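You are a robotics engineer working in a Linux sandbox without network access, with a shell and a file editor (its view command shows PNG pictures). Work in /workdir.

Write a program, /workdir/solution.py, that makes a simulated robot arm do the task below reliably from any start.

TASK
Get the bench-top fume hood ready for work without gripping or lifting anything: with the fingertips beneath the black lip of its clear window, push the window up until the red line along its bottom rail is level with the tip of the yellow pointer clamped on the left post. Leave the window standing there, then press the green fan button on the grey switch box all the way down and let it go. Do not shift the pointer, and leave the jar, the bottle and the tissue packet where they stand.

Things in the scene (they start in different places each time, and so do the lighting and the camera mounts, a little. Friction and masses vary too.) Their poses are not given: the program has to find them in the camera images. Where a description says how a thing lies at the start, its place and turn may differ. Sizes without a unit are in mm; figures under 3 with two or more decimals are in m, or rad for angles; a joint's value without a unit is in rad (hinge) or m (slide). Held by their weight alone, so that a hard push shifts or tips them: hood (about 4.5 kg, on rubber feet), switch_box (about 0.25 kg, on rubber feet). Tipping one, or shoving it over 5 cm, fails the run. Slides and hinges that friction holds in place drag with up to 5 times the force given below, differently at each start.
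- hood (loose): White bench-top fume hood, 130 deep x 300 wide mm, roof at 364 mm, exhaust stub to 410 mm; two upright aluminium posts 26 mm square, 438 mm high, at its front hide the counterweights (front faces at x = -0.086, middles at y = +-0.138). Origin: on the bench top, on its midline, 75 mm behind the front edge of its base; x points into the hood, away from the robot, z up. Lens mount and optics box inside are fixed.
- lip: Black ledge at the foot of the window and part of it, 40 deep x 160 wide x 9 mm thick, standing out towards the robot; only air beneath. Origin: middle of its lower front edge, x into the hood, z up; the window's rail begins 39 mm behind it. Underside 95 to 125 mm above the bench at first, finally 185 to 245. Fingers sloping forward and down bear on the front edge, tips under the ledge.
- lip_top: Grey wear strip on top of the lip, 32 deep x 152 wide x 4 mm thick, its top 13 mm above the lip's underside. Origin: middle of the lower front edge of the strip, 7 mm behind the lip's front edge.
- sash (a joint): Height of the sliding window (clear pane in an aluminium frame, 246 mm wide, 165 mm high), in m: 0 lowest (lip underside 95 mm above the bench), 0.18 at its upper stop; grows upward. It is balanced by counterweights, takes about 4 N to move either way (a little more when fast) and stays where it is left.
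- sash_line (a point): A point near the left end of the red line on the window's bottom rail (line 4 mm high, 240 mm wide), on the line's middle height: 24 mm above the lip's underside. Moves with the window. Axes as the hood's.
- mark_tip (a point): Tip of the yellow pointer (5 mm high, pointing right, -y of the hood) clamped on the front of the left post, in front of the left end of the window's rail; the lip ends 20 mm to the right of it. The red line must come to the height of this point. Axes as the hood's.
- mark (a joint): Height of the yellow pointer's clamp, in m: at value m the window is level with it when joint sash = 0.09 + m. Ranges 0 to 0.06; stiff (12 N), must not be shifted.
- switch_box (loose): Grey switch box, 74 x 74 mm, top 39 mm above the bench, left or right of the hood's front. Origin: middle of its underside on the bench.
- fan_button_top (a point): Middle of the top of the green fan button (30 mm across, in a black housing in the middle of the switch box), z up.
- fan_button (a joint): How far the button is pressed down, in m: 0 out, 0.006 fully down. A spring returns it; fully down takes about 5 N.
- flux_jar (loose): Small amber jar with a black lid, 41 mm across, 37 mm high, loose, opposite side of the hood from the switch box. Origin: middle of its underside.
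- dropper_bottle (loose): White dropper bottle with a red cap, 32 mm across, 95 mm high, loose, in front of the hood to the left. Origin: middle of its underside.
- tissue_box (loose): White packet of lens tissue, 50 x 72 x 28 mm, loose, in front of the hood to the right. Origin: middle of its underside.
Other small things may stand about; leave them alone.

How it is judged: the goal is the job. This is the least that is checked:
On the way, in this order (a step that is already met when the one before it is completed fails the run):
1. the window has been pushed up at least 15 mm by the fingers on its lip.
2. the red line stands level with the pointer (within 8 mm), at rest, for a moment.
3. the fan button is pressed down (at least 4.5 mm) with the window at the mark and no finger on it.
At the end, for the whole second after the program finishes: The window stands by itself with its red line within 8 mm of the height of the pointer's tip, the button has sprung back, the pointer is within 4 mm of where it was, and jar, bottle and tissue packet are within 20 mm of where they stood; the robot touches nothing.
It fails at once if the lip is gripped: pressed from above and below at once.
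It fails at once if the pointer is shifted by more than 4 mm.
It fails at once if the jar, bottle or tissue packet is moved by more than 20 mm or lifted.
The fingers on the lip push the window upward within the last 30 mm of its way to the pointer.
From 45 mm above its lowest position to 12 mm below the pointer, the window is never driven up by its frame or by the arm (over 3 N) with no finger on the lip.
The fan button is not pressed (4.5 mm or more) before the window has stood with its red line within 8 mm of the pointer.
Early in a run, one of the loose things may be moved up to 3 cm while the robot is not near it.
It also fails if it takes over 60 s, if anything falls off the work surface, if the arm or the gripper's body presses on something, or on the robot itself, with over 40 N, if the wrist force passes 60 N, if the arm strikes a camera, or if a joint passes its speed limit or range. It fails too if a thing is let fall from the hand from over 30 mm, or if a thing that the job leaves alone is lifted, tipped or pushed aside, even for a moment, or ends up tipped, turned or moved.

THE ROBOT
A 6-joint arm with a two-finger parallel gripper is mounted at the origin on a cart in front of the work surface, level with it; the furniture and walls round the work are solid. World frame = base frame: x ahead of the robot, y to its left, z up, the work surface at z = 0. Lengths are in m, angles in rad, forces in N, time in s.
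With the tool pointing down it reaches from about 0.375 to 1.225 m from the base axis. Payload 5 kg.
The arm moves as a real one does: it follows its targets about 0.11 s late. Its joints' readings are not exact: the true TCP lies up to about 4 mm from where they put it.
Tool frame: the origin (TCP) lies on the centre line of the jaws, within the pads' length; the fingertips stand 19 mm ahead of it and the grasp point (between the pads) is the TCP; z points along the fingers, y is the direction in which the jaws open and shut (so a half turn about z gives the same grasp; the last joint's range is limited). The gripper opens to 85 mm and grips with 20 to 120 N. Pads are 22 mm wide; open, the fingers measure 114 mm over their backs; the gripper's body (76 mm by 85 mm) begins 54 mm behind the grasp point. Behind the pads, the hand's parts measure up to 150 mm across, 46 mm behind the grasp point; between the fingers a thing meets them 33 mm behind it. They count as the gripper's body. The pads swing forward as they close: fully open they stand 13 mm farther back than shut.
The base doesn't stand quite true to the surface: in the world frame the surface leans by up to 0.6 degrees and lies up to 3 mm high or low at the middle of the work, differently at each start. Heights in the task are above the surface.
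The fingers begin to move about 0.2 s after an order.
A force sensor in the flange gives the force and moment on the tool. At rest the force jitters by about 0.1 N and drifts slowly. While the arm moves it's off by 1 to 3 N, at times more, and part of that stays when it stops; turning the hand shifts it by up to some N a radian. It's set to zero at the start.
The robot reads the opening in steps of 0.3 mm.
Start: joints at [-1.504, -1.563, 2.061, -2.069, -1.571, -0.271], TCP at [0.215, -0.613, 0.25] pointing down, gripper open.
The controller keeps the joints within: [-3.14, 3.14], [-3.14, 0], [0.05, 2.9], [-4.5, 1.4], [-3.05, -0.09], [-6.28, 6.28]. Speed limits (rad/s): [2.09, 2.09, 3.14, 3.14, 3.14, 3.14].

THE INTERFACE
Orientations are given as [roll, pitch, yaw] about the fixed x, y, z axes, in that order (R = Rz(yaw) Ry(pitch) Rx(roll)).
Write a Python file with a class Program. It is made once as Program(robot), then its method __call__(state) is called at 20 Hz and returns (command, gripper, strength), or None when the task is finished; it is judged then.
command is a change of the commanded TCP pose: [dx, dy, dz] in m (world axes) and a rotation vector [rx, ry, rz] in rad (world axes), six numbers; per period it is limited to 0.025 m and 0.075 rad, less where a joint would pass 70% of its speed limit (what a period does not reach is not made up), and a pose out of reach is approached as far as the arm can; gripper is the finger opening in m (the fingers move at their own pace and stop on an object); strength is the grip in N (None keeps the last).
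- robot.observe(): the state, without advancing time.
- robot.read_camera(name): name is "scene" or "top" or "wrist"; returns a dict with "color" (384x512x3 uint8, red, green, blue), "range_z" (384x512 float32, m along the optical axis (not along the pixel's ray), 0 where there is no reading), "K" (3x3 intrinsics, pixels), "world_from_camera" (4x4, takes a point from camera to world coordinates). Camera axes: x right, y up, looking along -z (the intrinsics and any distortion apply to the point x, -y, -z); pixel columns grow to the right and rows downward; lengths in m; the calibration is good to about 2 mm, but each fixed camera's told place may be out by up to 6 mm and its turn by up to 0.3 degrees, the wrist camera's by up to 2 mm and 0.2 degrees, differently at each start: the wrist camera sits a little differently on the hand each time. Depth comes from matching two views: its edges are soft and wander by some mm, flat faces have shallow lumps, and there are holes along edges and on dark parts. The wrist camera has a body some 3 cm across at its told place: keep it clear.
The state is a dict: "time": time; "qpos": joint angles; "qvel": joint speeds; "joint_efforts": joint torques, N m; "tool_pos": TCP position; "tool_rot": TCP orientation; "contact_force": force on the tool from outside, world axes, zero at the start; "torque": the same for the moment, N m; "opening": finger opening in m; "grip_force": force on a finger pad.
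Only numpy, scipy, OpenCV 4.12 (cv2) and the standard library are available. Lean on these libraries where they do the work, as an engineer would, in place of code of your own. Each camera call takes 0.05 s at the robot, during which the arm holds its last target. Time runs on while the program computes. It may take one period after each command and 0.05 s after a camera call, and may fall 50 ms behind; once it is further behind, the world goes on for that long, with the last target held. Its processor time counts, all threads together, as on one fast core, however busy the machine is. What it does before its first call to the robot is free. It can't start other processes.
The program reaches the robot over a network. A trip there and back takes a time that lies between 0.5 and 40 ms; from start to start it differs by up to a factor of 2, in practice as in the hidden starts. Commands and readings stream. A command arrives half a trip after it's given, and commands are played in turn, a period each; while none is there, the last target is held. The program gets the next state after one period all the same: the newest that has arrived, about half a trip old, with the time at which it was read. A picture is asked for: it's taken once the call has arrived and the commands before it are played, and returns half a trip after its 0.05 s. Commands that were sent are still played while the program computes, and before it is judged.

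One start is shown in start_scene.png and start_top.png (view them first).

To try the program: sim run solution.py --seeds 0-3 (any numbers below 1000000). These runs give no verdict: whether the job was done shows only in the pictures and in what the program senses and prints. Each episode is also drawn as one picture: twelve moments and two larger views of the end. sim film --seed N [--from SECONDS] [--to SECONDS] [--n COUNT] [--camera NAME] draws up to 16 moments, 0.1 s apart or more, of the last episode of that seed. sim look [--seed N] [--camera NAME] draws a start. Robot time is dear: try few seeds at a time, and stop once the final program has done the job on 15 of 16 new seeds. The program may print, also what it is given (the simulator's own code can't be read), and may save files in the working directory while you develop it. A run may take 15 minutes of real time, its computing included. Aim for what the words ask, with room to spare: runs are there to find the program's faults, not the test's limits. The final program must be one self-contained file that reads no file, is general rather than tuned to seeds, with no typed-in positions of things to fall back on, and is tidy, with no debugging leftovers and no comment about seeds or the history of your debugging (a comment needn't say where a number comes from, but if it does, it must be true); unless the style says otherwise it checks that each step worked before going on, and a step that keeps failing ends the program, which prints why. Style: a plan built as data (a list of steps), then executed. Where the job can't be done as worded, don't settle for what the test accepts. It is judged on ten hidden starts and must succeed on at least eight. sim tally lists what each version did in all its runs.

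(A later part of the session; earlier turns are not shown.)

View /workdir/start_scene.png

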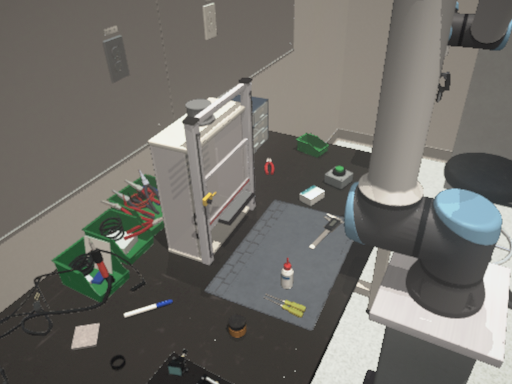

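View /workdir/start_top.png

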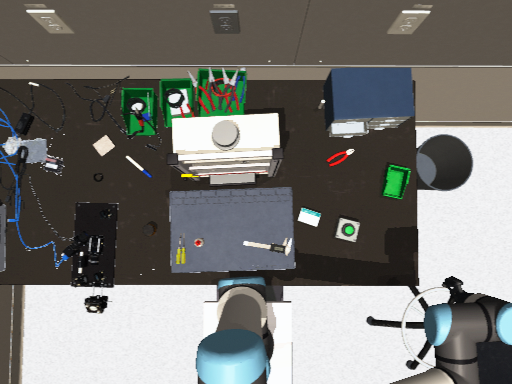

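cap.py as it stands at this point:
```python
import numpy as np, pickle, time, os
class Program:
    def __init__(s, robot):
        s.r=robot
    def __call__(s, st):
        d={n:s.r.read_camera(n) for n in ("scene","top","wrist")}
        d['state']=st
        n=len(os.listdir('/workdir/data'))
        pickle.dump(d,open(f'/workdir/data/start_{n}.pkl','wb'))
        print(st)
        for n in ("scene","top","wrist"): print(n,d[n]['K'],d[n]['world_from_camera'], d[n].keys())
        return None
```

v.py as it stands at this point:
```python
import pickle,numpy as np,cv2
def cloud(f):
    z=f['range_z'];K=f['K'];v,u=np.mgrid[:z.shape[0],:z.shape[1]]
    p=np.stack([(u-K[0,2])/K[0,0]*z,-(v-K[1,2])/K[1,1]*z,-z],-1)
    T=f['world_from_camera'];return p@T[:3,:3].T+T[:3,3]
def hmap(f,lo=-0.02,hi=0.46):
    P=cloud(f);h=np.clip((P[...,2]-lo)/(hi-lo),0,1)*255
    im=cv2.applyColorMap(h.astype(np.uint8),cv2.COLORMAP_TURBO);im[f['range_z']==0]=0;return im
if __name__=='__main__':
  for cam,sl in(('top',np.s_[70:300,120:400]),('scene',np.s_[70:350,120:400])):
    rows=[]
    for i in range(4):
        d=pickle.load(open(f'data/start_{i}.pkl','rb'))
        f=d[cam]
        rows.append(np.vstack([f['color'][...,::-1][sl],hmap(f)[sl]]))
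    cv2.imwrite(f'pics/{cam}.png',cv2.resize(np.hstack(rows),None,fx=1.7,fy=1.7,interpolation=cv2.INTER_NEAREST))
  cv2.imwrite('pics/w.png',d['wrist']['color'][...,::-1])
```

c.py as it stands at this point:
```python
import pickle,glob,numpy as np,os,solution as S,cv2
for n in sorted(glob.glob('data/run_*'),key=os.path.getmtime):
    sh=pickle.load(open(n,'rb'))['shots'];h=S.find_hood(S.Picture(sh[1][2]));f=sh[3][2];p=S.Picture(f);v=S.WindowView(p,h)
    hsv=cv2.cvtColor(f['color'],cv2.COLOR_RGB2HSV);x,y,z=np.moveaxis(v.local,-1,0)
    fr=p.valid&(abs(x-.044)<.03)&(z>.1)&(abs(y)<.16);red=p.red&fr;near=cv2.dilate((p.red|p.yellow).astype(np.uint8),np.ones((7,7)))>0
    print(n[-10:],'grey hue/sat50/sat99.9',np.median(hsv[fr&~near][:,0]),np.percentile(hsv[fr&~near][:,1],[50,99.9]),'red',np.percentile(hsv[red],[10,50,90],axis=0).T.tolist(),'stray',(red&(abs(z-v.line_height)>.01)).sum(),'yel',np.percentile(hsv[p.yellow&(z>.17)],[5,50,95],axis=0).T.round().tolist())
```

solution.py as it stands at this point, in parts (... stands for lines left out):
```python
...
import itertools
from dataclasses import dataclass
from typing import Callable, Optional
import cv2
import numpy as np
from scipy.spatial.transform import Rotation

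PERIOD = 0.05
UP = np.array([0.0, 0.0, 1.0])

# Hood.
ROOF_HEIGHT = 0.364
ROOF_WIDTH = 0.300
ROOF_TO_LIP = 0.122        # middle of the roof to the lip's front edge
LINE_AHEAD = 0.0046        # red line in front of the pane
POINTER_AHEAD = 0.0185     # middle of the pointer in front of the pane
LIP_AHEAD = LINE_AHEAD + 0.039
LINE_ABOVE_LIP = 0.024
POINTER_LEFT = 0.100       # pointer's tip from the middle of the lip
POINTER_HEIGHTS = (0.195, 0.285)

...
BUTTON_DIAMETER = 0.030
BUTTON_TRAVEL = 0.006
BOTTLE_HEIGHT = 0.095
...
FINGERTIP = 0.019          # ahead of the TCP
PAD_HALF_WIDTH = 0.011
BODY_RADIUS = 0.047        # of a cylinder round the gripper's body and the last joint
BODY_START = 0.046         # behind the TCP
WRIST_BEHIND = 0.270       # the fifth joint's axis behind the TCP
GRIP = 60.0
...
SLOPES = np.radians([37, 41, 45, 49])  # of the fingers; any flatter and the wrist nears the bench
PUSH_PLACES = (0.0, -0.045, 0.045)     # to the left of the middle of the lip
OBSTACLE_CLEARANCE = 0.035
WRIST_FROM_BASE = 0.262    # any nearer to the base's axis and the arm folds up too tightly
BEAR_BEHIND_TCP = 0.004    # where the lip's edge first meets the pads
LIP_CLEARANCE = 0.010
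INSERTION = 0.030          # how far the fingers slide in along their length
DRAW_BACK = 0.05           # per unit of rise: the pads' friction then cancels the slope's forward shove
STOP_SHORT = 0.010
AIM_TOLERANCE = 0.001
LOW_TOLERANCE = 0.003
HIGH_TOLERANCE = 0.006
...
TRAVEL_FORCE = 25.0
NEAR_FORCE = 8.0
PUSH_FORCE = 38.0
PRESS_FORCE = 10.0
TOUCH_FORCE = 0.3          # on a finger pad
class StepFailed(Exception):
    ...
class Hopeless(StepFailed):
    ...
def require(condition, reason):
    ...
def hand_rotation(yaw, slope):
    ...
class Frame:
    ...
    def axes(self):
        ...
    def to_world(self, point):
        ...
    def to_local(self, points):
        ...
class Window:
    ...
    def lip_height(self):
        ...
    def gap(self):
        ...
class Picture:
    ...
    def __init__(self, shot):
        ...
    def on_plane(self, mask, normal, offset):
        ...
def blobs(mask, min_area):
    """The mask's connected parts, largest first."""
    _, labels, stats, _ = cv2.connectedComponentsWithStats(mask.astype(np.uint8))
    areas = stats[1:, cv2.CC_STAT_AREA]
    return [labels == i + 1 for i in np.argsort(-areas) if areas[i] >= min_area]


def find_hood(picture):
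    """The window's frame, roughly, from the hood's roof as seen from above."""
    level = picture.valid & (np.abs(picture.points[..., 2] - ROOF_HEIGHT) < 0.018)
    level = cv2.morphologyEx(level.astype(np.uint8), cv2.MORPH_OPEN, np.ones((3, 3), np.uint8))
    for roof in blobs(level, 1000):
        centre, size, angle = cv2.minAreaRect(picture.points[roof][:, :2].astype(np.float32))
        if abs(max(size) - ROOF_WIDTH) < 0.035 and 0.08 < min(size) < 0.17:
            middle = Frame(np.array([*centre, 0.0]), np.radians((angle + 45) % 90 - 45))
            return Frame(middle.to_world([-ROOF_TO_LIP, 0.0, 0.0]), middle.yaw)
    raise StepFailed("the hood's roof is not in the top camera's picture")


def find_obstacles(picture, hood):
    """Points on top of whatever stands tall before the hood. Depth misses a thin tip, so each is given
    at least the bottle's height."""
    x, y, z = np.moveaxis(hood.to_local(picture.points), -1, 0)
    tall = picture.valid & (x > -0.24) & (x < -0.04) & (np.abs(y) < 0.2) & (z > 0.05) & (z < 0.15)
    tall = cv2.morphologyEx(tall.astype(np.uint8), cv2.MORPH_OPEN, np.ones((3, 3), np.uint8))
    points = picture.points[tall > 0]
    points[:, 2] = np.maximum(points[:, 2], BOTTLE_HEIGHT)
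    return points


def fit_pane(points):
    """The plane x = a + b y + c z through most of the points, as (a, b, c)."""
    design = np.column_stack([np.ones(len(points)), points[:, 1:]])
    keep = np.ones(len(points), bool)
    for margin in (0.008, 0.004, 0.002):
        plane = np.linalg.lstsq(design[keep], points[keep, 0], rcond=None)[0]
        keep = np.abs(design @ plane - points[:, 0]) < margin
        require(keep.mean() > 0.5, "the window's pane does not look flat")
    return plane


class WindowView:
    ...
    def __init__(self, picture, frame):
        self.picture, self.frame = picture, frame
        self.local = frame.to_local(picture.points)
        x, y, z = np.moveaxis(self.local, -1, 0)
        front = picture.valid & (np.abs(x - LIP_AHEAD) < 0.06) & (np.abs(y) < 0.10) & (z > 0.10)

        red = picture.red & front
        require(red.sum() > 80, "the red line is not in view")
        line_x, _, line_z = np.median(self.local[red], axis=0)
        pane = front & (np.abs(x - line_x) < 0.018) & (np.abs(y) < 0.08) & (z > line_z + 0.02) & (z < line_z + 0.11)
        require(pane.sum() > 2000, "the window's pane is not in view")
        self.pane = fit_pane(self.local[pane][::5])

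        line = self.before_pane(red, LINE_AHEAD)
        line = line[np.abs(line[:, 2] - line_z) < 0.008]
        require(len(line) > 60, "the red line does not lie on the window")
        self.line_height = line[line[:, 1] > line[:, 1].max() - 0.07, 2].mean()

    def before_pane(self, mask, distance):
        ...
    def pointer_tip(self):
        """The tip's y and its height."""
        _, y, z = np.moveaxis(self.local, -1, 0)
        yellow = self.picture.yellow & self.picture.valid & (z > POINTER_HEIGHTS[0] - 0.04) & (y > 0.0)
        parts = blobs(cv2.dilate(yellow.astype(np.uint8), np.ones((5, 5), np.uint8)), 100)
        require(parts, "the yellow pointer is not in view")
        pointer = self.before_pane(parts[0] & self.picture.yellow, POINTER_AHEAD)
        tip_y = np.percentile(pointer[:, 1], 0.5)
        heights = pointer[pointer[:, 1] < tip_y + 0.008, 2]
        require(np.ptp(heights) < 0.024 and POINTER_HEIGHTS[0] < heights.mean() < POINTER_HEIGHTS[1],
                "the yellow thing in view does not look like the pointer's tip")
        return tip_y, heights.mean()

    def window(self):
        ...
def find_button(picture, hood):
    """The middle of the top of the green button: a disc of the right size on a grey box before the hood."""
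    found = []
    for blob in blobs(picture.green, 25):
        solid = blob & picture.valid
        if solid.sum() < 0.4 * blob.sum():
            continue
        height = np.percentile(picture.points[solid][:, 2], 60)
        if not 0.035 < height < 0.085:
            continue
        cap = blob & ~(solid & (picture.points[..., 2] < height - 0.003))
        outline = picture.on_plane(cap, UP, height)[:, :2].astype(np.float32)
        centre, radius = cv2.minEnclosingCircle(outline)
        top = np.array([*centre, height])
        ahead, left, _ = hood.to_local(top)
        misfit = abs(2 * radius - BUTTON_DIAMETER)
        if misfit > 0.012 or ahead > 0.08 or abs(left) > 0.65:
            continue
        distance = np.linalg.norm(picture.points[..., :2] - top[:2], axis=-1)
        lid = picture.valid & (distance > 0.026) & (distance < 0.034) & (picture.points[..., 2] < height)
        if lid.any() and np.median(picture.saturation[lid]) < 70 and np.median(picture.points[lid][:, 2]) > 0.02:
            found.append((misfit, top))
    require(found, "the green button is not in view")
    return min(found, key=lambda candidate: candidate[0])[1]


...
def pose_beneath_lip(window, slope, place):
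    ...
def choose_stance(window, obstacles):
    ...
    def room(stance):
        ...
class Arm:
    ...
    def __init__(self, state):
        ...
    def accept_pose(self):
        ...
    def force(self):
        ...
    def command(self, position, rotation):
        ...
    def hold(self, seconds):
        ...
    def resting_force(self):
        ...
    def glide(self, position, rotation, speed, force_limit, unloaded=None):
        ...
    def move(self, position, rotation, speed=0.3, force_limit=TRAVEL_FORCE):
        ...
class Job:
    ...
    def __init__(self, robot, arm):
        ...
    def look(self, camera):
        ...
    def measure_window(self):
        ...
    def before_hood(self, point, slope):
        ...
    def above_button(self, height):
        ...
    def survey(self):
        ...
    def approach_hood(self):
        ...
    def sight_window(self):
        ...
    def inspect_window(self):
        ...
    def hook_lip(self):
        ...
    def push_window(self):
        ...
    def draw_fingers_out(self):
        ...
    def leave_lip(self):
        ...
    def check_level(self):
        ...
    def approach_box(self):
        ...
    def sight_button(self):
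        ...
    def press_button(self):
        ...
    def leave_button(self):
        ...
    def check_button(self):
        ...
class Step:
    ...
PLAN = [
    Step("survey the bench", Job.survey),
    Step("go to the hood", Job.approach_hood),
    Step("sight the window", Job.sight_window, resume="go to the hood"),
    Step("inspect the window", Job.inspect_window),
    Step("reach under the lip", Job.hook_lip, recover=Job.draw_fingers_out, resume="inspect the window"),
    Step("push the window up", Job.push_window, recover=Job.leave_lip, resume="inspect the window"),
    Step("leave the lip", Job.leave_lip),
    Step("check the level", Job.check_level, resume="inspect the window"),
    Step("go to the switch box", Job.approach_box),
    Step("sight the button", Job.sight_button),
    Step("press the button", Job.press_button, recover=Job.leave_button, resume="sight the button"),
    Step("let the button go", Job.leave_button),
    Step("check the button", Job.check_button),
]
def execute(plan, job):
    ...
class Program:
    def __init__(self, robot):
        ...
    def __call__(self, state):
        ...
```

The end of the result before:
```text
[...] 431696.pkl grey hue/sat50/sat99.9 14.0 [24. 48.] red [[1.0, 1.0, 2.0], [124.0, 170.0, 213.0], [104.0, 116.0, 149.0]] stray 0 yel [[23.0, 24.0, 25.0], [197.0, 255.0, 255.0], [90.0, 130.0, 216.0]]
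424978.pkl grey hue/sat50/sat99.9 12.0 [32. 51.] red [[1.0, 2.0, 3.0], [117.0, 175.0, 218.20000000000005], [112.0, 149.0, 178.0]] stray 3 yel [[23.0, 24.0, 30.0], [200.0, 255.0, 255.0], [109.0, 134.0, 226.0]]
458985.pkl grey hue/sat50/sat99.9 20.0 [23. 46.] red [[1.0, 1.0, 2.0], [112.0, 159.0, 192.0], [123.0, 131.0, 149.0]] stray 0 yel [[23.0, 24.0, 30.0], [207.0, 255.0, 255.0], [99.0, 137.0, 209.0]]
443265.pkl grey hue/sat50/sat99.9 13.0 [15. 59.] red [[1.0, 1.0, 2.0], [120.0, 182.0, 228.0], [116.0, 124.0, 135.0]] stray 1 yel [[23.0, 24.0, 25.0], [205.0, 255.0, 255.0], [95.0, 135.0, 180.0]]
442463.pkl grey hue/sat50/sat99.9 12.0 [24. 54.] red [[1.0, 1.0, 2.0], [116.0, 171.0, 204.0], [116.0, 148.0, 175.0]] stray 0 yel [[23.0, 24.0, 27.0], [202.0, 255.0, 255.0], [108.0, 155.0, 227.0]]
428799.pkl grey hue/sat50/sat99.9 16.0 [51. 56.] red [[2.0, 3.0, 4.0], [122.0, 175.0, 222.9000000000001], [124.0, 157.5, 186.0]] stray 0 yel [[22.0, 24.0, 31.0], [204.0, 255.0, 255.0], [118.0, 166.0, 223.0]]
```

```bash
cd /workdir; sed -i 's/saturation\[lid\]) < 70/saturation[lid]) < 90/' solution.py; sim run solution.py --seeds 100-107
```

```text
seed 100: ran (32.62 s, 0.4 s of it while the program computed)
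  peaks (forces smoothed over 0.04 s; joint_speed as a share of its limit): {'wrist_N': 18.9, 'joint_speed': 0.55}
  printed:
    The window stands with its line -1.0 mm from the pointer.
    The button went down 6.4 mm, to its stop.
    The hood is ready.
seed 101: ran (34.33 s, 0.38 s of it while the program computed)
  peaks (forces smoothed over 0.04 s; joint_speed as a share of its limit): {'wrist_N': 17.4, 'joint_speed': 0.53}
  printed:
    The window stands with its line -0.9 mm from the pointer.
    The button went down 6.1 mm, to its stop.
    The hood is ready.
seed 102: ran (32.27 s)
  peaks (forces smoothed over 0.04 s; joint_speed as a share of its limit): {'wrist_N': 18.24, 'joint_speed': 0.62}
  printed:
    The window stands with its line -0.6 mm from the pointer.
    The button went down 6.4 mm, to its stop.
    The hood is ready.
seed 103: ran (32.36 s, 0.4 s of it while the program computed)
  peaks (forces smoothed over 0.04 s; joint_speed as a share of its limit): {'wrist_N': 18.35, 'joint_speed': 0.48}
  printed:
    The window stands with its line -0.7 mm from the pointer.
    The button went down 6.3 mm, to its stop.
    The hood is ready.
seed 104: ran (33.94 s, 0.06 s of it while the program computed)
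  peaks (forces smoothed over 0.04 s; joint_speed as a share of its limit): {'wrist_N': 17.09, 'joint_speed': 0.44}
  printed:
    The window stands with its line -1.0 mm from the pointer.
    The button went down 6.4 mm, to its stop.
    The hood is ready.
seed 105: ran (32.5 s, 0.07 s of it while the program computed)
  peaks (forces smoothed over 0.04 s; joint_speed as a share of its limit): {'wrist_N': 17.05, 'joint_speed': 0.6}
  printed:
    The window stands with its line -1.0 mm from the pointer.
    The button went down 6.2 mm, to its stop.
    The hood is ready.
seed 106: ran (31.85 s)
  peaks (forces smoothed over 0.04 s; joint_speed as a share of its limit): {'wrist_N': 16.58, 'joint_speed': 0.66}
  printed:
    The window stands with its line -1.4 mm from the pointer.
    The button went down 6.1 mm, to its stop.
    The hood is ready.
seed 107: ran (32.04 s)
  peaks (forces smoothed over 0.04 s; joint_speed as a share of its limit): {'wrist_N': 19.03, 'joint_speed': 0.5}
  printed:
    The window stands with its line -0.9 mm from the pointer.
    The button went down 6.2 mm, to its stop.
    The hood is ready.
seed 100 drawn, picture: /workdir/pics/film_24_100.png
seed 101 drawn, picture: /workdir/pics/film_24_101.png
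seed 102 drawn, picture: /workdir/pics/film_24_102.png
seed 103 drawn, picture: /workdir/pics/film_24_103.png
seed 104 drawn, picture: /workdir/pics/film_24_104.png
seed 105 drawn, picture: /workdir/pics/film_24_105.png
seed 106 drawn, picture: /workdir/pics/film_24_106.png
seed 107 drawn, picture: /workdir/pics/film_24_107.png
8 run
```

```bash
cd /workdir; sim run solution.py --seeds 108-115
```

View /workdir/pics/film_24_106.png

```text
seed 108: ran (32.57 s)
  peaks (forces smoothed over 0.04 s; joint_speed as a share of its limit): {'wrist_N': 19.84, 'joint_speed': 0.52}
  printed:
    Could not survey the bench: the hood's roof is not in the top camera's picture.
    The window stands with its line -0.8 mm from the pointer.
    The button went down 6.1 mm, to its stop.
    The hood is ready.
seed 109: ran (1.83 s)
  peaks (forces smoothed over 0.04 s; joint_speed as a share of its limit): {'wrist_N': 0.07, 'joint_speed': 0.0}
  printed:
    Could not survey the bench: the hood's roof is not in the top camera's picture.
    Could not survey the bench: the hood's roof is not in the top camera's picture.
    Could not survey the bench: the hood's roof is not in the top camera's picture.
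    Giving up on the step 'survey the bench'.
seed 110: ran (2.01 s, 0.17 s of it while the program computed)
  peaks (forces smoothed over 0.04 s; joint_speed as a share of its limit): {'wrist_N': 0.07, 'joint_speed': 0.0}
  printed:
    Could not survey the bench: the hood's roof is not in the top camera's picture.
    Could not survey the bench: the hood's roof is not in the top camera's picture.
    Could not survey the bench: the hood's roof is not in the top camera's picture.
    Giving up on the step 'survey the bench'.
seed 111: ran (31.96 s, 0.17 s of it while the program computed)
  peaks (forces smoothed over 0.04 s; joint_speed as a share of its limit): {'wrist_N': 16.39, 'joint_speed': 0.49}
  printed:
    The window stands with its line -0.9 mm from the pointer.
    The button went down 6.3 mm, to its stop.
    The hood is ready.
seed 112: ran (35.14 s, 0.06 s of it while the program computed)
  peaks (forces smoothed over 0.04 s; joint_speed as a share of its limit): {'wrist_N': 17.55, 'joint_speed': 0.51}
  printed:
    Could not survey the bench: the hood's roof is not in the top camera's picture.
    Could not go to the hood: the hood's roof is not in the top camera's picture.
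    Could not go to the hood: the hood's roof is not in the top camera's picture.
    The window stands with its line -1.1 mm from the pointer.
    The button went down 6.0 mm, to its stop.
    The hood is ready.
seed 113: ran (33.86 s, 0.1 s of it while the program computed)
  peaks (forces smoothed over 0.04 s; joint_speed as a share of its limit): {'wrist_N': 18.63, 'joint_speed': 0.49}
  printed:
    The window stands with its line -0.6 mm from the pointer.
    The button went down 6.3 mm, to its stop.
    The hood is ready.
seed 114: ran (33.63 s, 0.07 s of it while the program computed)
  peaks (forces smoothed over 0.04 s; joint_speed as a share of its limit): {'wrist_N': 17.29, 'joint_speed': 0.48}
  printed:
    The window stands with its line -0.9 mm from the pointer.
    The button went down 6.0 mm, to its stop.
    The hood is ready.
seed 115: ran (32.76 s, 0.21 s of it while the program computed)
  peaks (forces smoothed over 0.04 s; joint_speed as a share of its limit): {'wrist_N': 17.86, 'joint_speed': 0.5}
  printed:
    The window stands with its line -1.2 mm from the pointer.
    The button went down 6.2 mm, to its stop.
    The hood is ready.
seed 108 drawn, picture: /workdir/pics/film_32_108.png
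seed 109 drawn, picture: /workdir/pics/film_32_109.png
seed 110 drawn, picture: /workdir/pics/film_32_110.png
seed 111 drawn, picture: /workdir/pics/film_32_111.png
seed 112 drawn, picture: /workdir/pics/film_32_112.png
seed 113 drawn, picture: /workdir/pics/film_32_113.png
seed 114 drawn, picture: /workdir/pics/film_32_114.png
seed 115 drawn, picture: /workdir/pics/film_32_115.png
8 run
```

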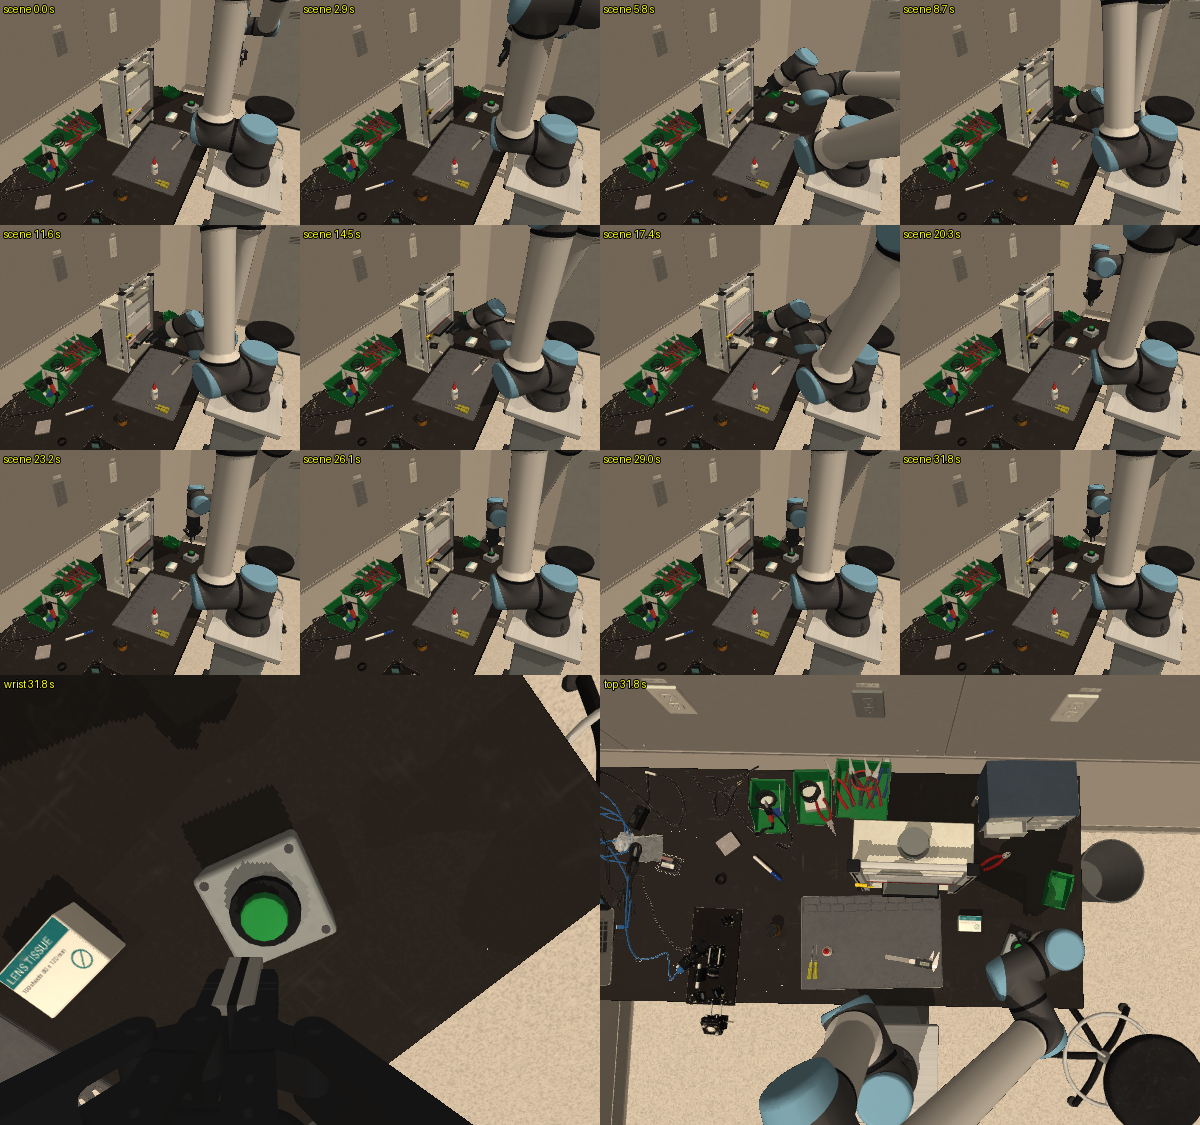

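```bash
cd /workdir; cat > cap.py <<'E'
import pickle
class Program:
    def __init__(s, robot): s.r=robot
    def __call__(s, st):
        d=[s.r.read_camera('top') for _ in range(3)]
        n='/workdir/data/top_%d.pkl'%int(d[0]['world_from_camera'][0,3]*1e6)
        pickle.dump(d,open(n,'wb'));print(n)
E
sim run cap.py --seeds 108-110 | grep data; sim run cap.py --seeds 112 | grep data
cat > r.py <<'E'
import pickle,glob,numpy as np,cv2,solution as S
from v import hmap
ims=[]
for n in sorted(glob.glob('data/top_*')):
    for k,f in enumerate(pickle.load(open(n,'rb'))):
        p=S.Picture(f);level=p.valid&(abs(p.points[...,2]-.364)<.018)
        level=cv2.morphologyEx(level.astype(np.uint8),cv2.MORPH_OPEN,np.ones((3,3),np.uint8))
        print(n,[(int(b.sum()),np.round(cv2.minAreaRect(p.points[b][:,:2].astype(np.float32))[1],3),round(float(np.median(p.points[b][:,2])),3)) for b in S.blobs(level,300) if abs(p.points[b][:,1].mean())<.3])
        if k==0:
            sl=np.s_[80:210,150:340];ims.append(np.vstack([f['color'][...,::-1][sl],hmap(f,.3,.45)[sl],np.dstack([level*255]*3)[sl]]))
cv2.imwrite('pics/r.png',cv2.resize(np.hstack(ims),None,fx=2.4,fy=2.4,interpolation=0))
E
python3 r.py
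```

View /workdir/pics/r.png

```text
    /workdir/data/top_414139.pkl
    /workdir/data/top_421695.pkl
    /workdir/data/top_411342.pkl
    /workdir/data/top_418352.pkl
data/top_411342.pkl [(2396, array([1.279, 0.016]), 0.364), (1297, array([0.102, 0.136]), 0.367), (1274, array([0.103, 0.135]), 0.368)]
data/top_411342.pkl [(2006, array([0.014, 1.117]), 0.365), (1279, array([0.13, 0.1 ]), 0.368), (1240, array([0.103, 0.137]), 0.369)]
data/top_411342.pkl [(2200, array([0.015, 1.201]), 0.364), (1303, array([0.13 , 0.102]), 0.368), (1274, array([0.101, 0.137]), 0.368)]
data/top_414139.pkl [(2905, array([0.296, 0.11 ]), 0.366)]
data/top_414139.pkl [(2824, array([0.294, 0.109]), 0.366), (1883, array([0.98 , 0.017]), 0.364)]
data/top_414139.pkl [(2818, array([0.294, 0.108]), 0.366), (1857, array([0.013, 0.993]), 0.364)]
data/top_418352.pkl [(2240, array([1.302, 0.012]), 0.364), (1415, array([0.143, 0.108]), 0.369), (1338, array([0.107, 0.131]), 0.368)]
data/top_418352.pkl [(2565, array([0.013, 1.48 ]), 0.364), (1387, array([0.108, 0.142]), 0.368), (1318, array([0.104, 0.125]), 0.369)]
data/top_418352.pkl [(1436, array([0.146, 0.105]), 0.368), (1336, array([0.144, 0.107]), 0.368), (403, array([0.009, 0.226]), 0.364)]
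data/top_421695.pkl [(2768, array([0.016, 1.462]), 0.364), (1433, array([0.131, 0.105]), 0.371), (1407, array([0.142, 0.109]), 0.369)]
data/top_421695.pkl [(1830, array([0.963, 0.015]), 0.364), (1430, array([0.151, 0.107]), 0.369), (1409, array([0.136, 0.104]), 0.371)]
data/top_421695.pkl [(1861, array([0.97 , 0.015]), 0.364), (1396, array([0.11 , 0.137]), 0.369), (1393, array([0.134, 0.105]), 0.371)]
```

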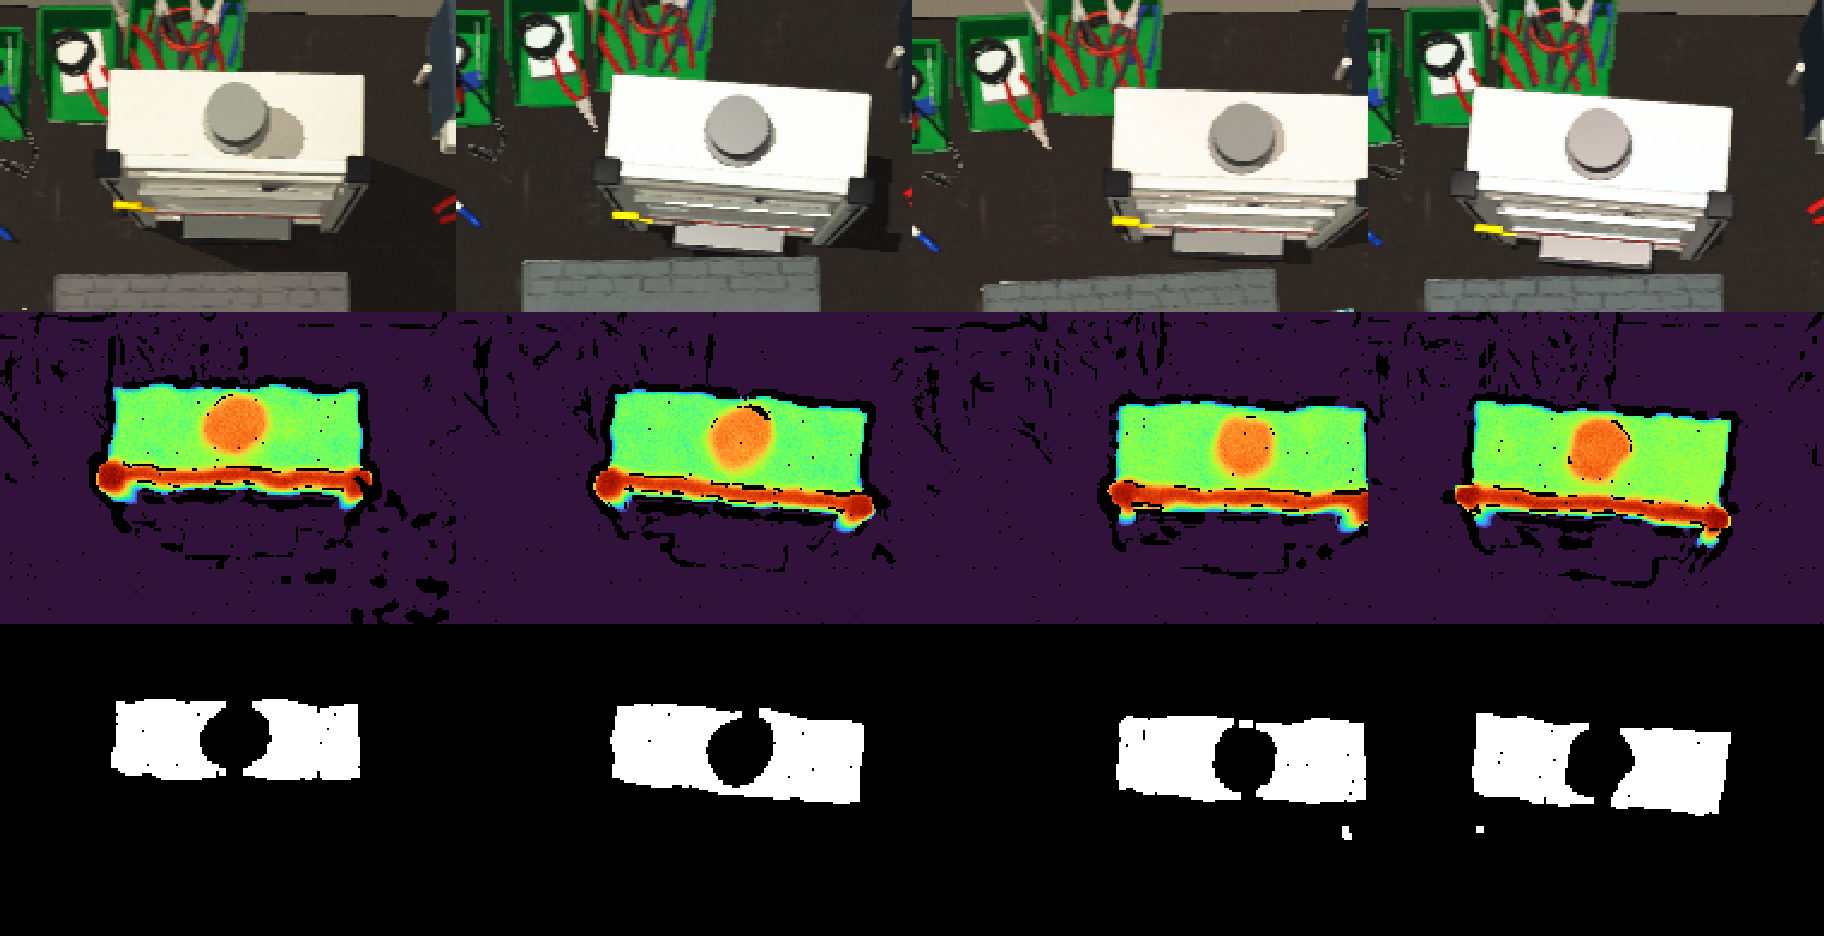

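```bash
cd /workdir; python3 - <<'E'
s=open('solution.py').read()
i=s.index('def find_hood');j=s.index('def find_obstacles')
s=s[:i]+'''def find_hood(picture):
    """The window's frame, roughly, from the hood's roof as seen from above.

    The exhaust stub can cut the roof in two, so the roof is gathered from all the large level parts
    of one tall body.
    """
    height = picture.points[..., 2]
    level = opened(picture.valid & (np.abs(height - ROOF_HEIGHT) < 0.02))
    tall = picture.valid & (height > ROOF_HEIGHT - 0.02) & (height < POST_HEIGHT + 0.02)
    for body in blobs(tall, 1500):
        parts = blobs(body & level, 300)
        if not parts:
            continue
        roof = picture.points[np.any(parts, axis=0)]
        centre, size, angle = cv2.minAreaRect(roof[:, :2].astype(np.float32))
        if abs(max(size) - ROOF_WIDTH) < 0.05 and 0.07 < min(size) < 0.17:
            middle = Frame(np.array([*centre, 0.0]), np.radians((angle + 45) % 90 - 45))
            return Frame(middle.to_world([-ROOF_TO_LIP, 0.0, 0.0]), middle.yaw)
    raise StepFailed("the hood's roof is not in the top camera's picture")


'''+s[j:]
s=s.replace('''def find_hood(''','''def opened(mask):
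    """The mask without its specks and threads."""
    return cv2.morphologyEx(mask.astype(np.uint8), cv2.MORPH_OPEN, np.ones((3, 3), np.uint8)) > 0


def find_hood(''',1)
a='''    tall = cv2.morphologyEx(tall.astype(np.uint8), cv2.MORPH_OPEN, np.ones((3, 3), np.uint8))
    points = picture.points[tall > 0]
'''
assert a in s
s=s.replace(a,'    points = picture.points[opened(tall)]\n').replace('ROOF_WIDTH = 0.300\n','ROOF_WIDTH = 0.300\nPOST_HEIGHT = 0.438\n')
open('solution.py','w').write(s)
E
cat > m.py <<'E'
import pickle,glob,numpy as np,cv2,re
src=open('solution.py').read()
src=src.replace("        if abs(max(size) - ROOF","        LOG.setdefault('roof',[]).append((max(size),min(size),len(roof)))\n        if abs(max(size) - ROOF")
src=src.replace("        if lid.any() and","        LOG.setdefault('btn%d'%(picture.eye[2]>1),[]).append((blob.sum(),solid.sum()/blob.sum(),height,2*radius,ahead,np.median(picture.saturation[lid]),np.median(picture.points[lid][:,2])))\n        if lid.any() and")
src=src.replace("        self.line_height = line[","        LOG.setdefault('win',[]).append((red.sum(),pane.sum(),len(line)))\n        self.line_height = line[")
src=src.replace("        require(np.ptp(heights)","        LOG.setdefault('tip',[]).append((np.ptp(heights),len(heights),len(pointer)))\n        require(np.ptp(heights)")
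src=src.replace('        require(keep.mean()','        LOG.setdefault("flat",[]).append((keep.mean(),))\n        require(keep.mean()')
import types,sys;S=types.ModuleType('S');sys.modules['S']=S;S.LOG={};exec(src,S.__dict__)
np.set_printoptions(precision=3,suppress=True,linewidth=160)
tops=[f for n in glob.glob('data/top_*') for f in pickle.load(open(n,'rb'))]+[pickle.load(open(n,'rb'))['top'] for n in glob.glob('data/start_*')]
for f in tops:
    p=S.Picture(f);h=S.find_hood(p);print(h.origin[:2],round(np.degrees(h.yaw),1),S.find_button(p,h),len(S.find_obstacles(p,h)))
for n in glob.glob('data/run_*'):
    sh=pickle.load(open(n,'rb'))['shots']
    p=S.Picture(sh[0][2]);S.find_button(p,S.find_hood(p));h=S.find_hood(S.Picture(sh[1][2]))
    w=S.WindowView(S.Picture(sh[2][2]),h).window();print((w.frame.origin-h.origin)[:2],round(np.degrees(w.frame.yaw-h.yaw),1))
    for k in(3,-4): S.WindowView(S.Picture(sh[k][2]),w.frame).window()
    for x in sh[4:-4]: S.WindowView(S.Picture(x[2]),w.frame)
    for x in sh[-3:]: S.find_button(S.Picture(x[2]),w.frame)
for k,v in S.LOG.items():
    v=np.array(v)
    if k=='roof': print('rejected',v[v[:,0]>.4].min(0));v=v[v[:,0]<.4]
    print(k,len(v),'\n  ',v.min(0),'\n  ',v.max(0))
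E
python3 m.py
```

```text
[0.558 0.025] -3.7 [ 0.456 -0.383  0.075] 46
[0.558 0.024] -3.8 [ 0.456 -0.384  0.071] 44
[0.559 0.026] -4.1 [ 0.457 -0.385  0.071] 46
[ 0.57  -0.076] -2.1 [ 0.438 -0.404  0.057] 0
[ 0.568 -0.076] -2.4 [ 0.438 -0.404  0.06 ] 12
[ 0.567 -0.075] -2.2 [ 0.436 -0.4    0.058] 9
[ 0.558 -0.024] -4.3 [0.418 0.338 0.061] 28
[ 0.558 -0.027] -4.1 [0.419 0.337 0.06 ] 41
[ 0.559 -0.028] -3.6 [0.416 0.338 0.061] 28
[0.582 0.008] -0.0 [ 0.441 -0.369  0.06 ] 0
[0.581 0.008] -0.3 [ 0.441 -0.368  0.063] 0
[0.581 0.007] -0.0 [ 0.439 -0.366  0.062] 0
[0.588 0.034] 10.0 [0.476 0.372 0.054] 36
[0.567 0.043] -9.6 [0.436 0.389 0.066] 47
[ 0.565 -0.053] 2.4 [ 0.455 -0.384  0.063] 0
[ 0.576 -0.028] -10.5 [0.45  0.354 0.063] 0
[-0.007  0.005] -0.1
[-0.     0.003] 0.1
[0.001 0.003] 0.4
[-0.001  0.006] -0.5
[0.006 0.001] 1.4
[-0.008  0.008] -0.3
[-0.003  0.007] 0.6
[-0.005  0.007] 1.1
[0.003 0.016] 0.1
rejected [   1.383    0.013 2734.   ]
roof 34 
   [   0.288    0.104 2561.   ] 
   [   0.299    0.113 3143.   ]
btn1 25 
   [64.     0.984  0.052  0.026 -0.2    2.     0.032] 
   [73.     1.     0.075  0.034 -0.052 38.     0.052]
flat 165 
   [0.998] 
   [1.]
win 55 
   [  513 10500   513] 
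   [ 3654 50011  3654]
tip 27 
   [   0.006   86.    1338.   ] 
   [   0.01  299.   4347.  ]
btn0 27 
   [838.      0.993   0.056   0.029  -0.197   1.      0.034] 
   [1572.       0.999    0.066    0.032   -0.049   32.       0.044]
```

```bash
cd /workdir; sed -i 's/if not 0.035 < height < 0.085:/if not 0.03 < height < 0.10:/' solution.py; python3 m.py | grep -A2 btn; sim run solution.py --seeds 109-110 | grep -v drawn; sim run solution.py --seeds 200-207
```

```text
btn1 25 
   [64.     0.984  0.052  0.026 -0.2    2.     0.032] 
   [73.     1.     0.075  0.034 -0.052 38.     0.052]
--
btn0 27 
   [838.      0.993   0.056   0.029  -0.197   1.      0.034] 
   [1572.       0.999    0.066    0.032   -0.049   32.       0.044]
seed 109: ran (32.08 s, 0.06 s of it while the program computed)
  peaks (forces smoothed over 0.04 s; joint_speed as a share of its limit): {'wrist_N': 16.44, 'joint_speed': 0.64}
  printed:
    The window stands with its line -1.2 mm from the pointer.
    The button went down 6.2 mm, to its stop.
    The hood is ready.
seed 110: ran (34.26 s)
  peaks (forces smoothed over 0.04 s; joint_speed as a share of its limit): {'wrist_N': 17.98, 'joint_speed': 0.52}
  printed:
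    The window stands with its line -1.2 mm from the pointer.
    The button went down 6.3 mm, to its stop.
    The hood is ready.
2 run
seed 200: ran (32.55 s)
  peaks (forces smoothed over 0.04 s; joint_speed as a share of its limit): {'wrist_N': 17.69, 'joint_speed': 0.59}
  printed:
    The window stands with its line -1.1 mm from the pointer.
    The button went down 6.2 mm, to its stop.
    The hood is ready.
seed 201: ran (32.99 s, 0.11 s of it while the program computed)
  peaks (forces smoothed over 0.04 s; joint_speed as a share of its limit): {'wrist_N': 19.65, 'joint_speed': 0.62}
  printed:
    The window stands with its line -1.4 mm from the pointer.
    The button went down 6.4 mm, to its stop.
    The hood is ready.
seed 202: ran (33.67 s)
  peaks (forces smoothed over 0.04 s; joint_speed as a share of its limit): {'wrist_N': 20.21, 'joint_speed': 0.57}
  printed:
    The window stands with its line -1.1 mm from the pointer.
    The button went down 6.4 mm, to its stop.
    The hood is ready.
seed 203: ran (33.86 s, 0.09 s of it while the program computed)
  peaks (forces smoothed over 0.04 s; joint_speed as a share of its limit): {'wrist_N': 19.89, 'joint_speed': 0.42}
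  printed:
    The window stands with its line -1.0 mm from the pointer.
    The button went down 6.1 mm, to its stop.
    The hood is ready.
seed 204: ran (32.41 s)
  peaks (forces smoothed over 0.04 s; joint_speed as a share of its limit): {'wrist_N': 16.58, 'joint_speed': 0.61}
  printed:
    The window stands with its line -0.9 mm from the pointer.
    The button went down 6.0 mm, to its stop.
    The hood is ready.
seed 205: ran (31.97 s)
  peaks (forces smoothed over 0.04 s; joint_speed as a share of its limit): {'wrist_N': 16.49, 'joint_speed': 0.64}
  printed:
    The window stands with its line -1.3 mm from the pointer.
    The button went down 6.2 mm, to its stop.
    The hood is ready.
seed 206: ran (31.17 s, 0.05 s of it while the program computed)
  peaks (forces smoothed over 0.04 s; joint_speed as a share of its limit): {'wrist_N': 19.29, 'joint_speed': 0.64}
  printed:
    The window stands with its line -0.8 mm from the pointer.
    The button went down 6.4 mm, to its stop.
    The hood is ready.
seed 207: ran (32.48 s)
  peaks (forces smoothed over 0.04 s; joint_speed as a share of its limit): {'wrist_N': 16.11, 'joint_speed': 0.46}
  printed:
    The window stands with its line -1.2 mm from the pointer.
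    The button went down 6.0 mm, to its stop.
    The hood is ready.
seed 200 drawn, picture: /workdir/pics/film_46_200.png
seed 201 drawn, picture: /workdir/pics/film_46_201.png
seed 202 drawn, picture: /workdir/pics/film_46_202.png
seed 203 drawn, picture: /workdir/pics/film_46_203.png
seed 204 drawn, picture: /workdir/pics/film_46_204.png
seed 205 drawn, picture: /workdir/pics/film_46_205.png
seed 206 drawn, picture: /workdir/pics/film_46_206.png
seed 207 drawn, picture: /workdir/pics/film_46_207.png
8 run
```

```bash
cd /workdir; sim run solution.py --seeds 208-215; sim tally; cat > sheet.py <<'E'
import cv2,glob,numpy as np
ims=[]
for s in range(200,216):
    im=cv2.imread(sorted(glob.glob(f'pics/film_*_{s}.png'))[-1])
    a=im[0:225,0:300][30:215,70:230];b=im[450:675,900:1200][30:215,70:230]
    t=cv2.resize(np.hstack([a,b]),None,fx=1.55,fy=1.55,interpolation=cv2.INTER_CUBIC);cv2.putText(t,str(s),(3,15),0,.5,(0,255,255));ims.append(t)
cv2.imwrite('pics/sheet.png',np.vstack([np.hstack(ims[i:i+4]) for i in range(0,16,4)]))
E
python3 sheet.py
```

View /workdir/pics/sheet.png

```text
seed 208: ran (32.9 s, 0.06 s of it while the program computed)
  peaks (forces smoothed over 0.04 s; joint_speed as a share of its limit): {'wrist_N': 18.28, 'joint_speed': 0.42}
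  printed:
    The window stands with its line -1.1 mm from the pointer.
    The button went down 6.2 mm, to its stop.
    The hood is ready.
seed 209: ran (31.59 s)
  peaks (forces smoothed over 0.04 s; joint_speed as a share of its limit): {'wrist_N': 17.1, 'joint_speed': 0.53}
  printed:
    The window stands with its line -1.1 mm from the pointer.
    The button went down 6.1 mm, to its stop.
    The hood is ready.
seed 210: ran (33.74 s, 0.06 s of it while the program computed)
  peaks (forces smoothed over 0.04 s; joint_speed as a share of its limit): {'wrist_N': 19.35, 'joint_speed': 0.45}
  printed:
    The window stands with its line -1.4 mm from the pointer.
    The button went down 6.3 mm, to its stop.
    The hood is ready.
seed 211: ran (34.14 s, 0.06 s of it while the program computed)
  peaks (forces smoothed over 0.04 s; joint_speed as a share of its limit): {'wrist_N': 16.73, 'joint_speed': 0.44}
  printed:
    The window stands with its line -1.0 mm from the pointer.
    The button went down 6.2 mm, to its stop.
    The hood is ready.
seed 212: ran (33.05 s)
  peaks (forces smoothed over 0.04 s; joint_speed as a share of its limit): {'wrist_N': 18.54, 'joint_speed': 0.49}
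  printed:
    The window stands with its line -1.4 mm from the pointer.
    The button went down 6.2 mm, to its stop.
    The hood is ready.
seed 213: ran (33.65 s, 0.07 s of it while the program computed)
  peaks (forces smoothed over 0.04 s; joint_speed as a share of its limit): {'wrist_N': 17.68, 'joint_speed': 0.57}
  printed:
    The window stands with its line -0.9 mm from the pointer.
    The button went down 6.2 mm, to its stop.
    The hood is ready.
seed 214: ran (33.33 s, 0.08 s of it while the program computed)
  peaks (forces smoothed over 0.04 s; joint_speed as a share of its limit): {'wrist_N': 18.84, 'joint_speed': 0.43}
  printed:
    The window stands with its line -1.2 mm from the pointer.
    The button went down 6.0 mm, to its stop.
    The hood is ready.
seed 215: ran (32.95 s)
  peaks (forces smoothed over 0.04 s; joint_speed as a share of its limit): {'wrist_N': 18.38, 'joint_speed': 0.53}
  printed:
    The window stands with its line -1.3 mm from the pointer.
    The button went down 6.2 mm, to its stop.
    The hood is ready.
seed 208 drawn, picture: /workdir/pics/film_54_208.png
seed 209 drawn, picture: /workdir/pics/film_54_209.png
seed 210 drawn, picture: /workdir/pics/film_54_210.png
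seed 211 drawn, picture: /workdir/pics/film_54_211.png
seed 212 drawn, picture: /workdir/pics/film_54_212.png
seed 213 drawn, picture: /workdir/pics/film_54_213.png
seed 214 drawn, picture: /workdir/pics/film_54_214.png
seed 215 drawn, picture: /workdir/pics/film_54_215.png
8 run
version 1, cap.py: 4 runs, on seeds 0-3; peak wrist force 0 N, highest fall 0 mm, largest shift of a thing to be left alone 0 mm
version 2, ex.py: 2 runs, on seeds 0-1; peak wrist force 1 N, highest fall 0 mm, largest shift of a thing to be left alone 0 mm
version 3, dev.py: 8 runs, on seeds 0-7; peak wrist force 22 N, highest fall 0 mm, largest shift of a thing to be left alone 0 mm
version 4, dev2.py: 2 runs, on seeds 7-8; peak wrist force 19 N, highest fall 0 mm, largest shift of a thing to be left alone 0 mm
version 5, solution.py: 16 runs, on seeds 100-115; peak wrist force 20 N, highest fall 0 mm, largest shift of a thing to be left alone 0 mm
version 6, cap.py: 4 runs, on seeds 108-110,112; peak wrist force 0 N, highest fall 0 mm, largest shift of a thing to be left alone 0 mm
version 7, solution.py as it stands: 18 runs, on seeds 109-110,200-215; peak wrist force 20 N, highest fall 0 mm, largest shift of a thing to be left alone 0 mm
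```

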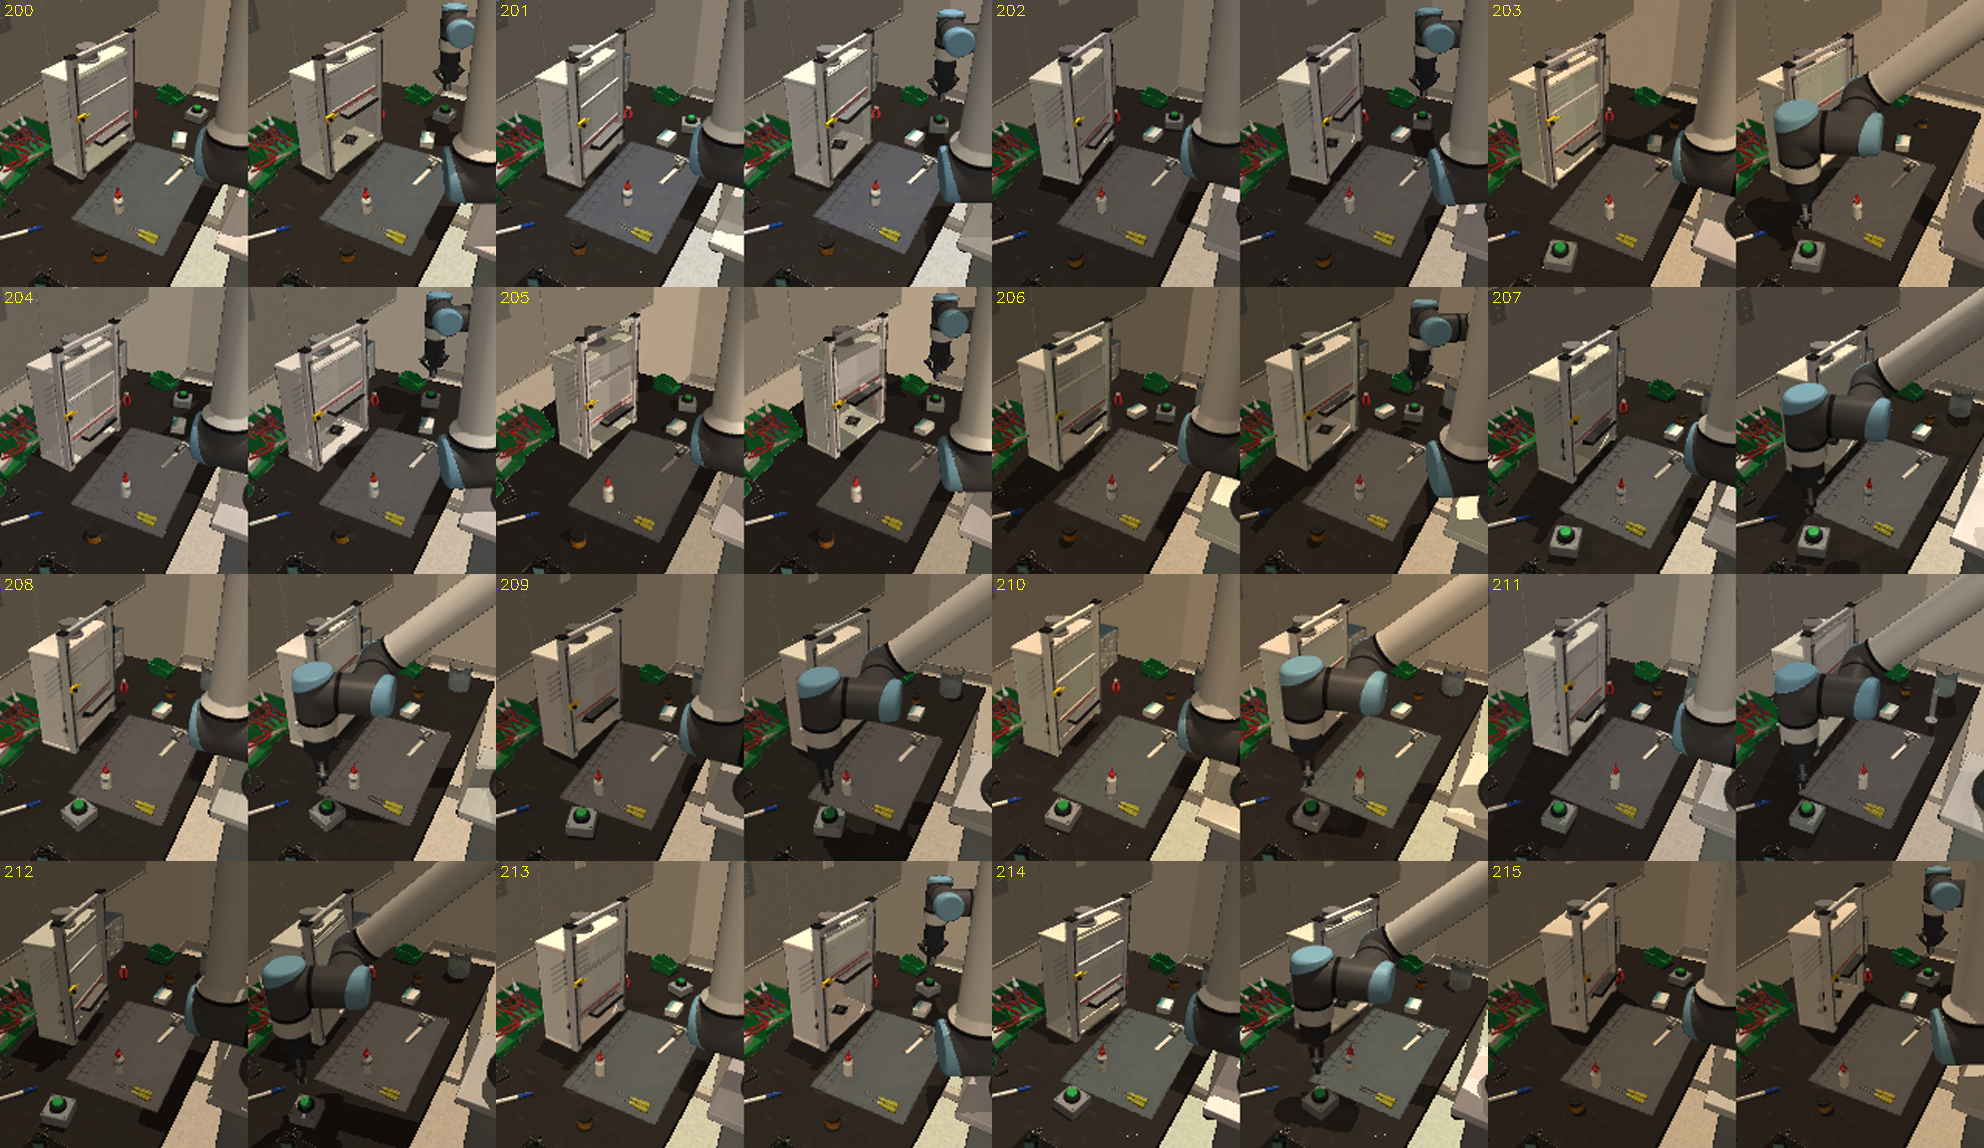

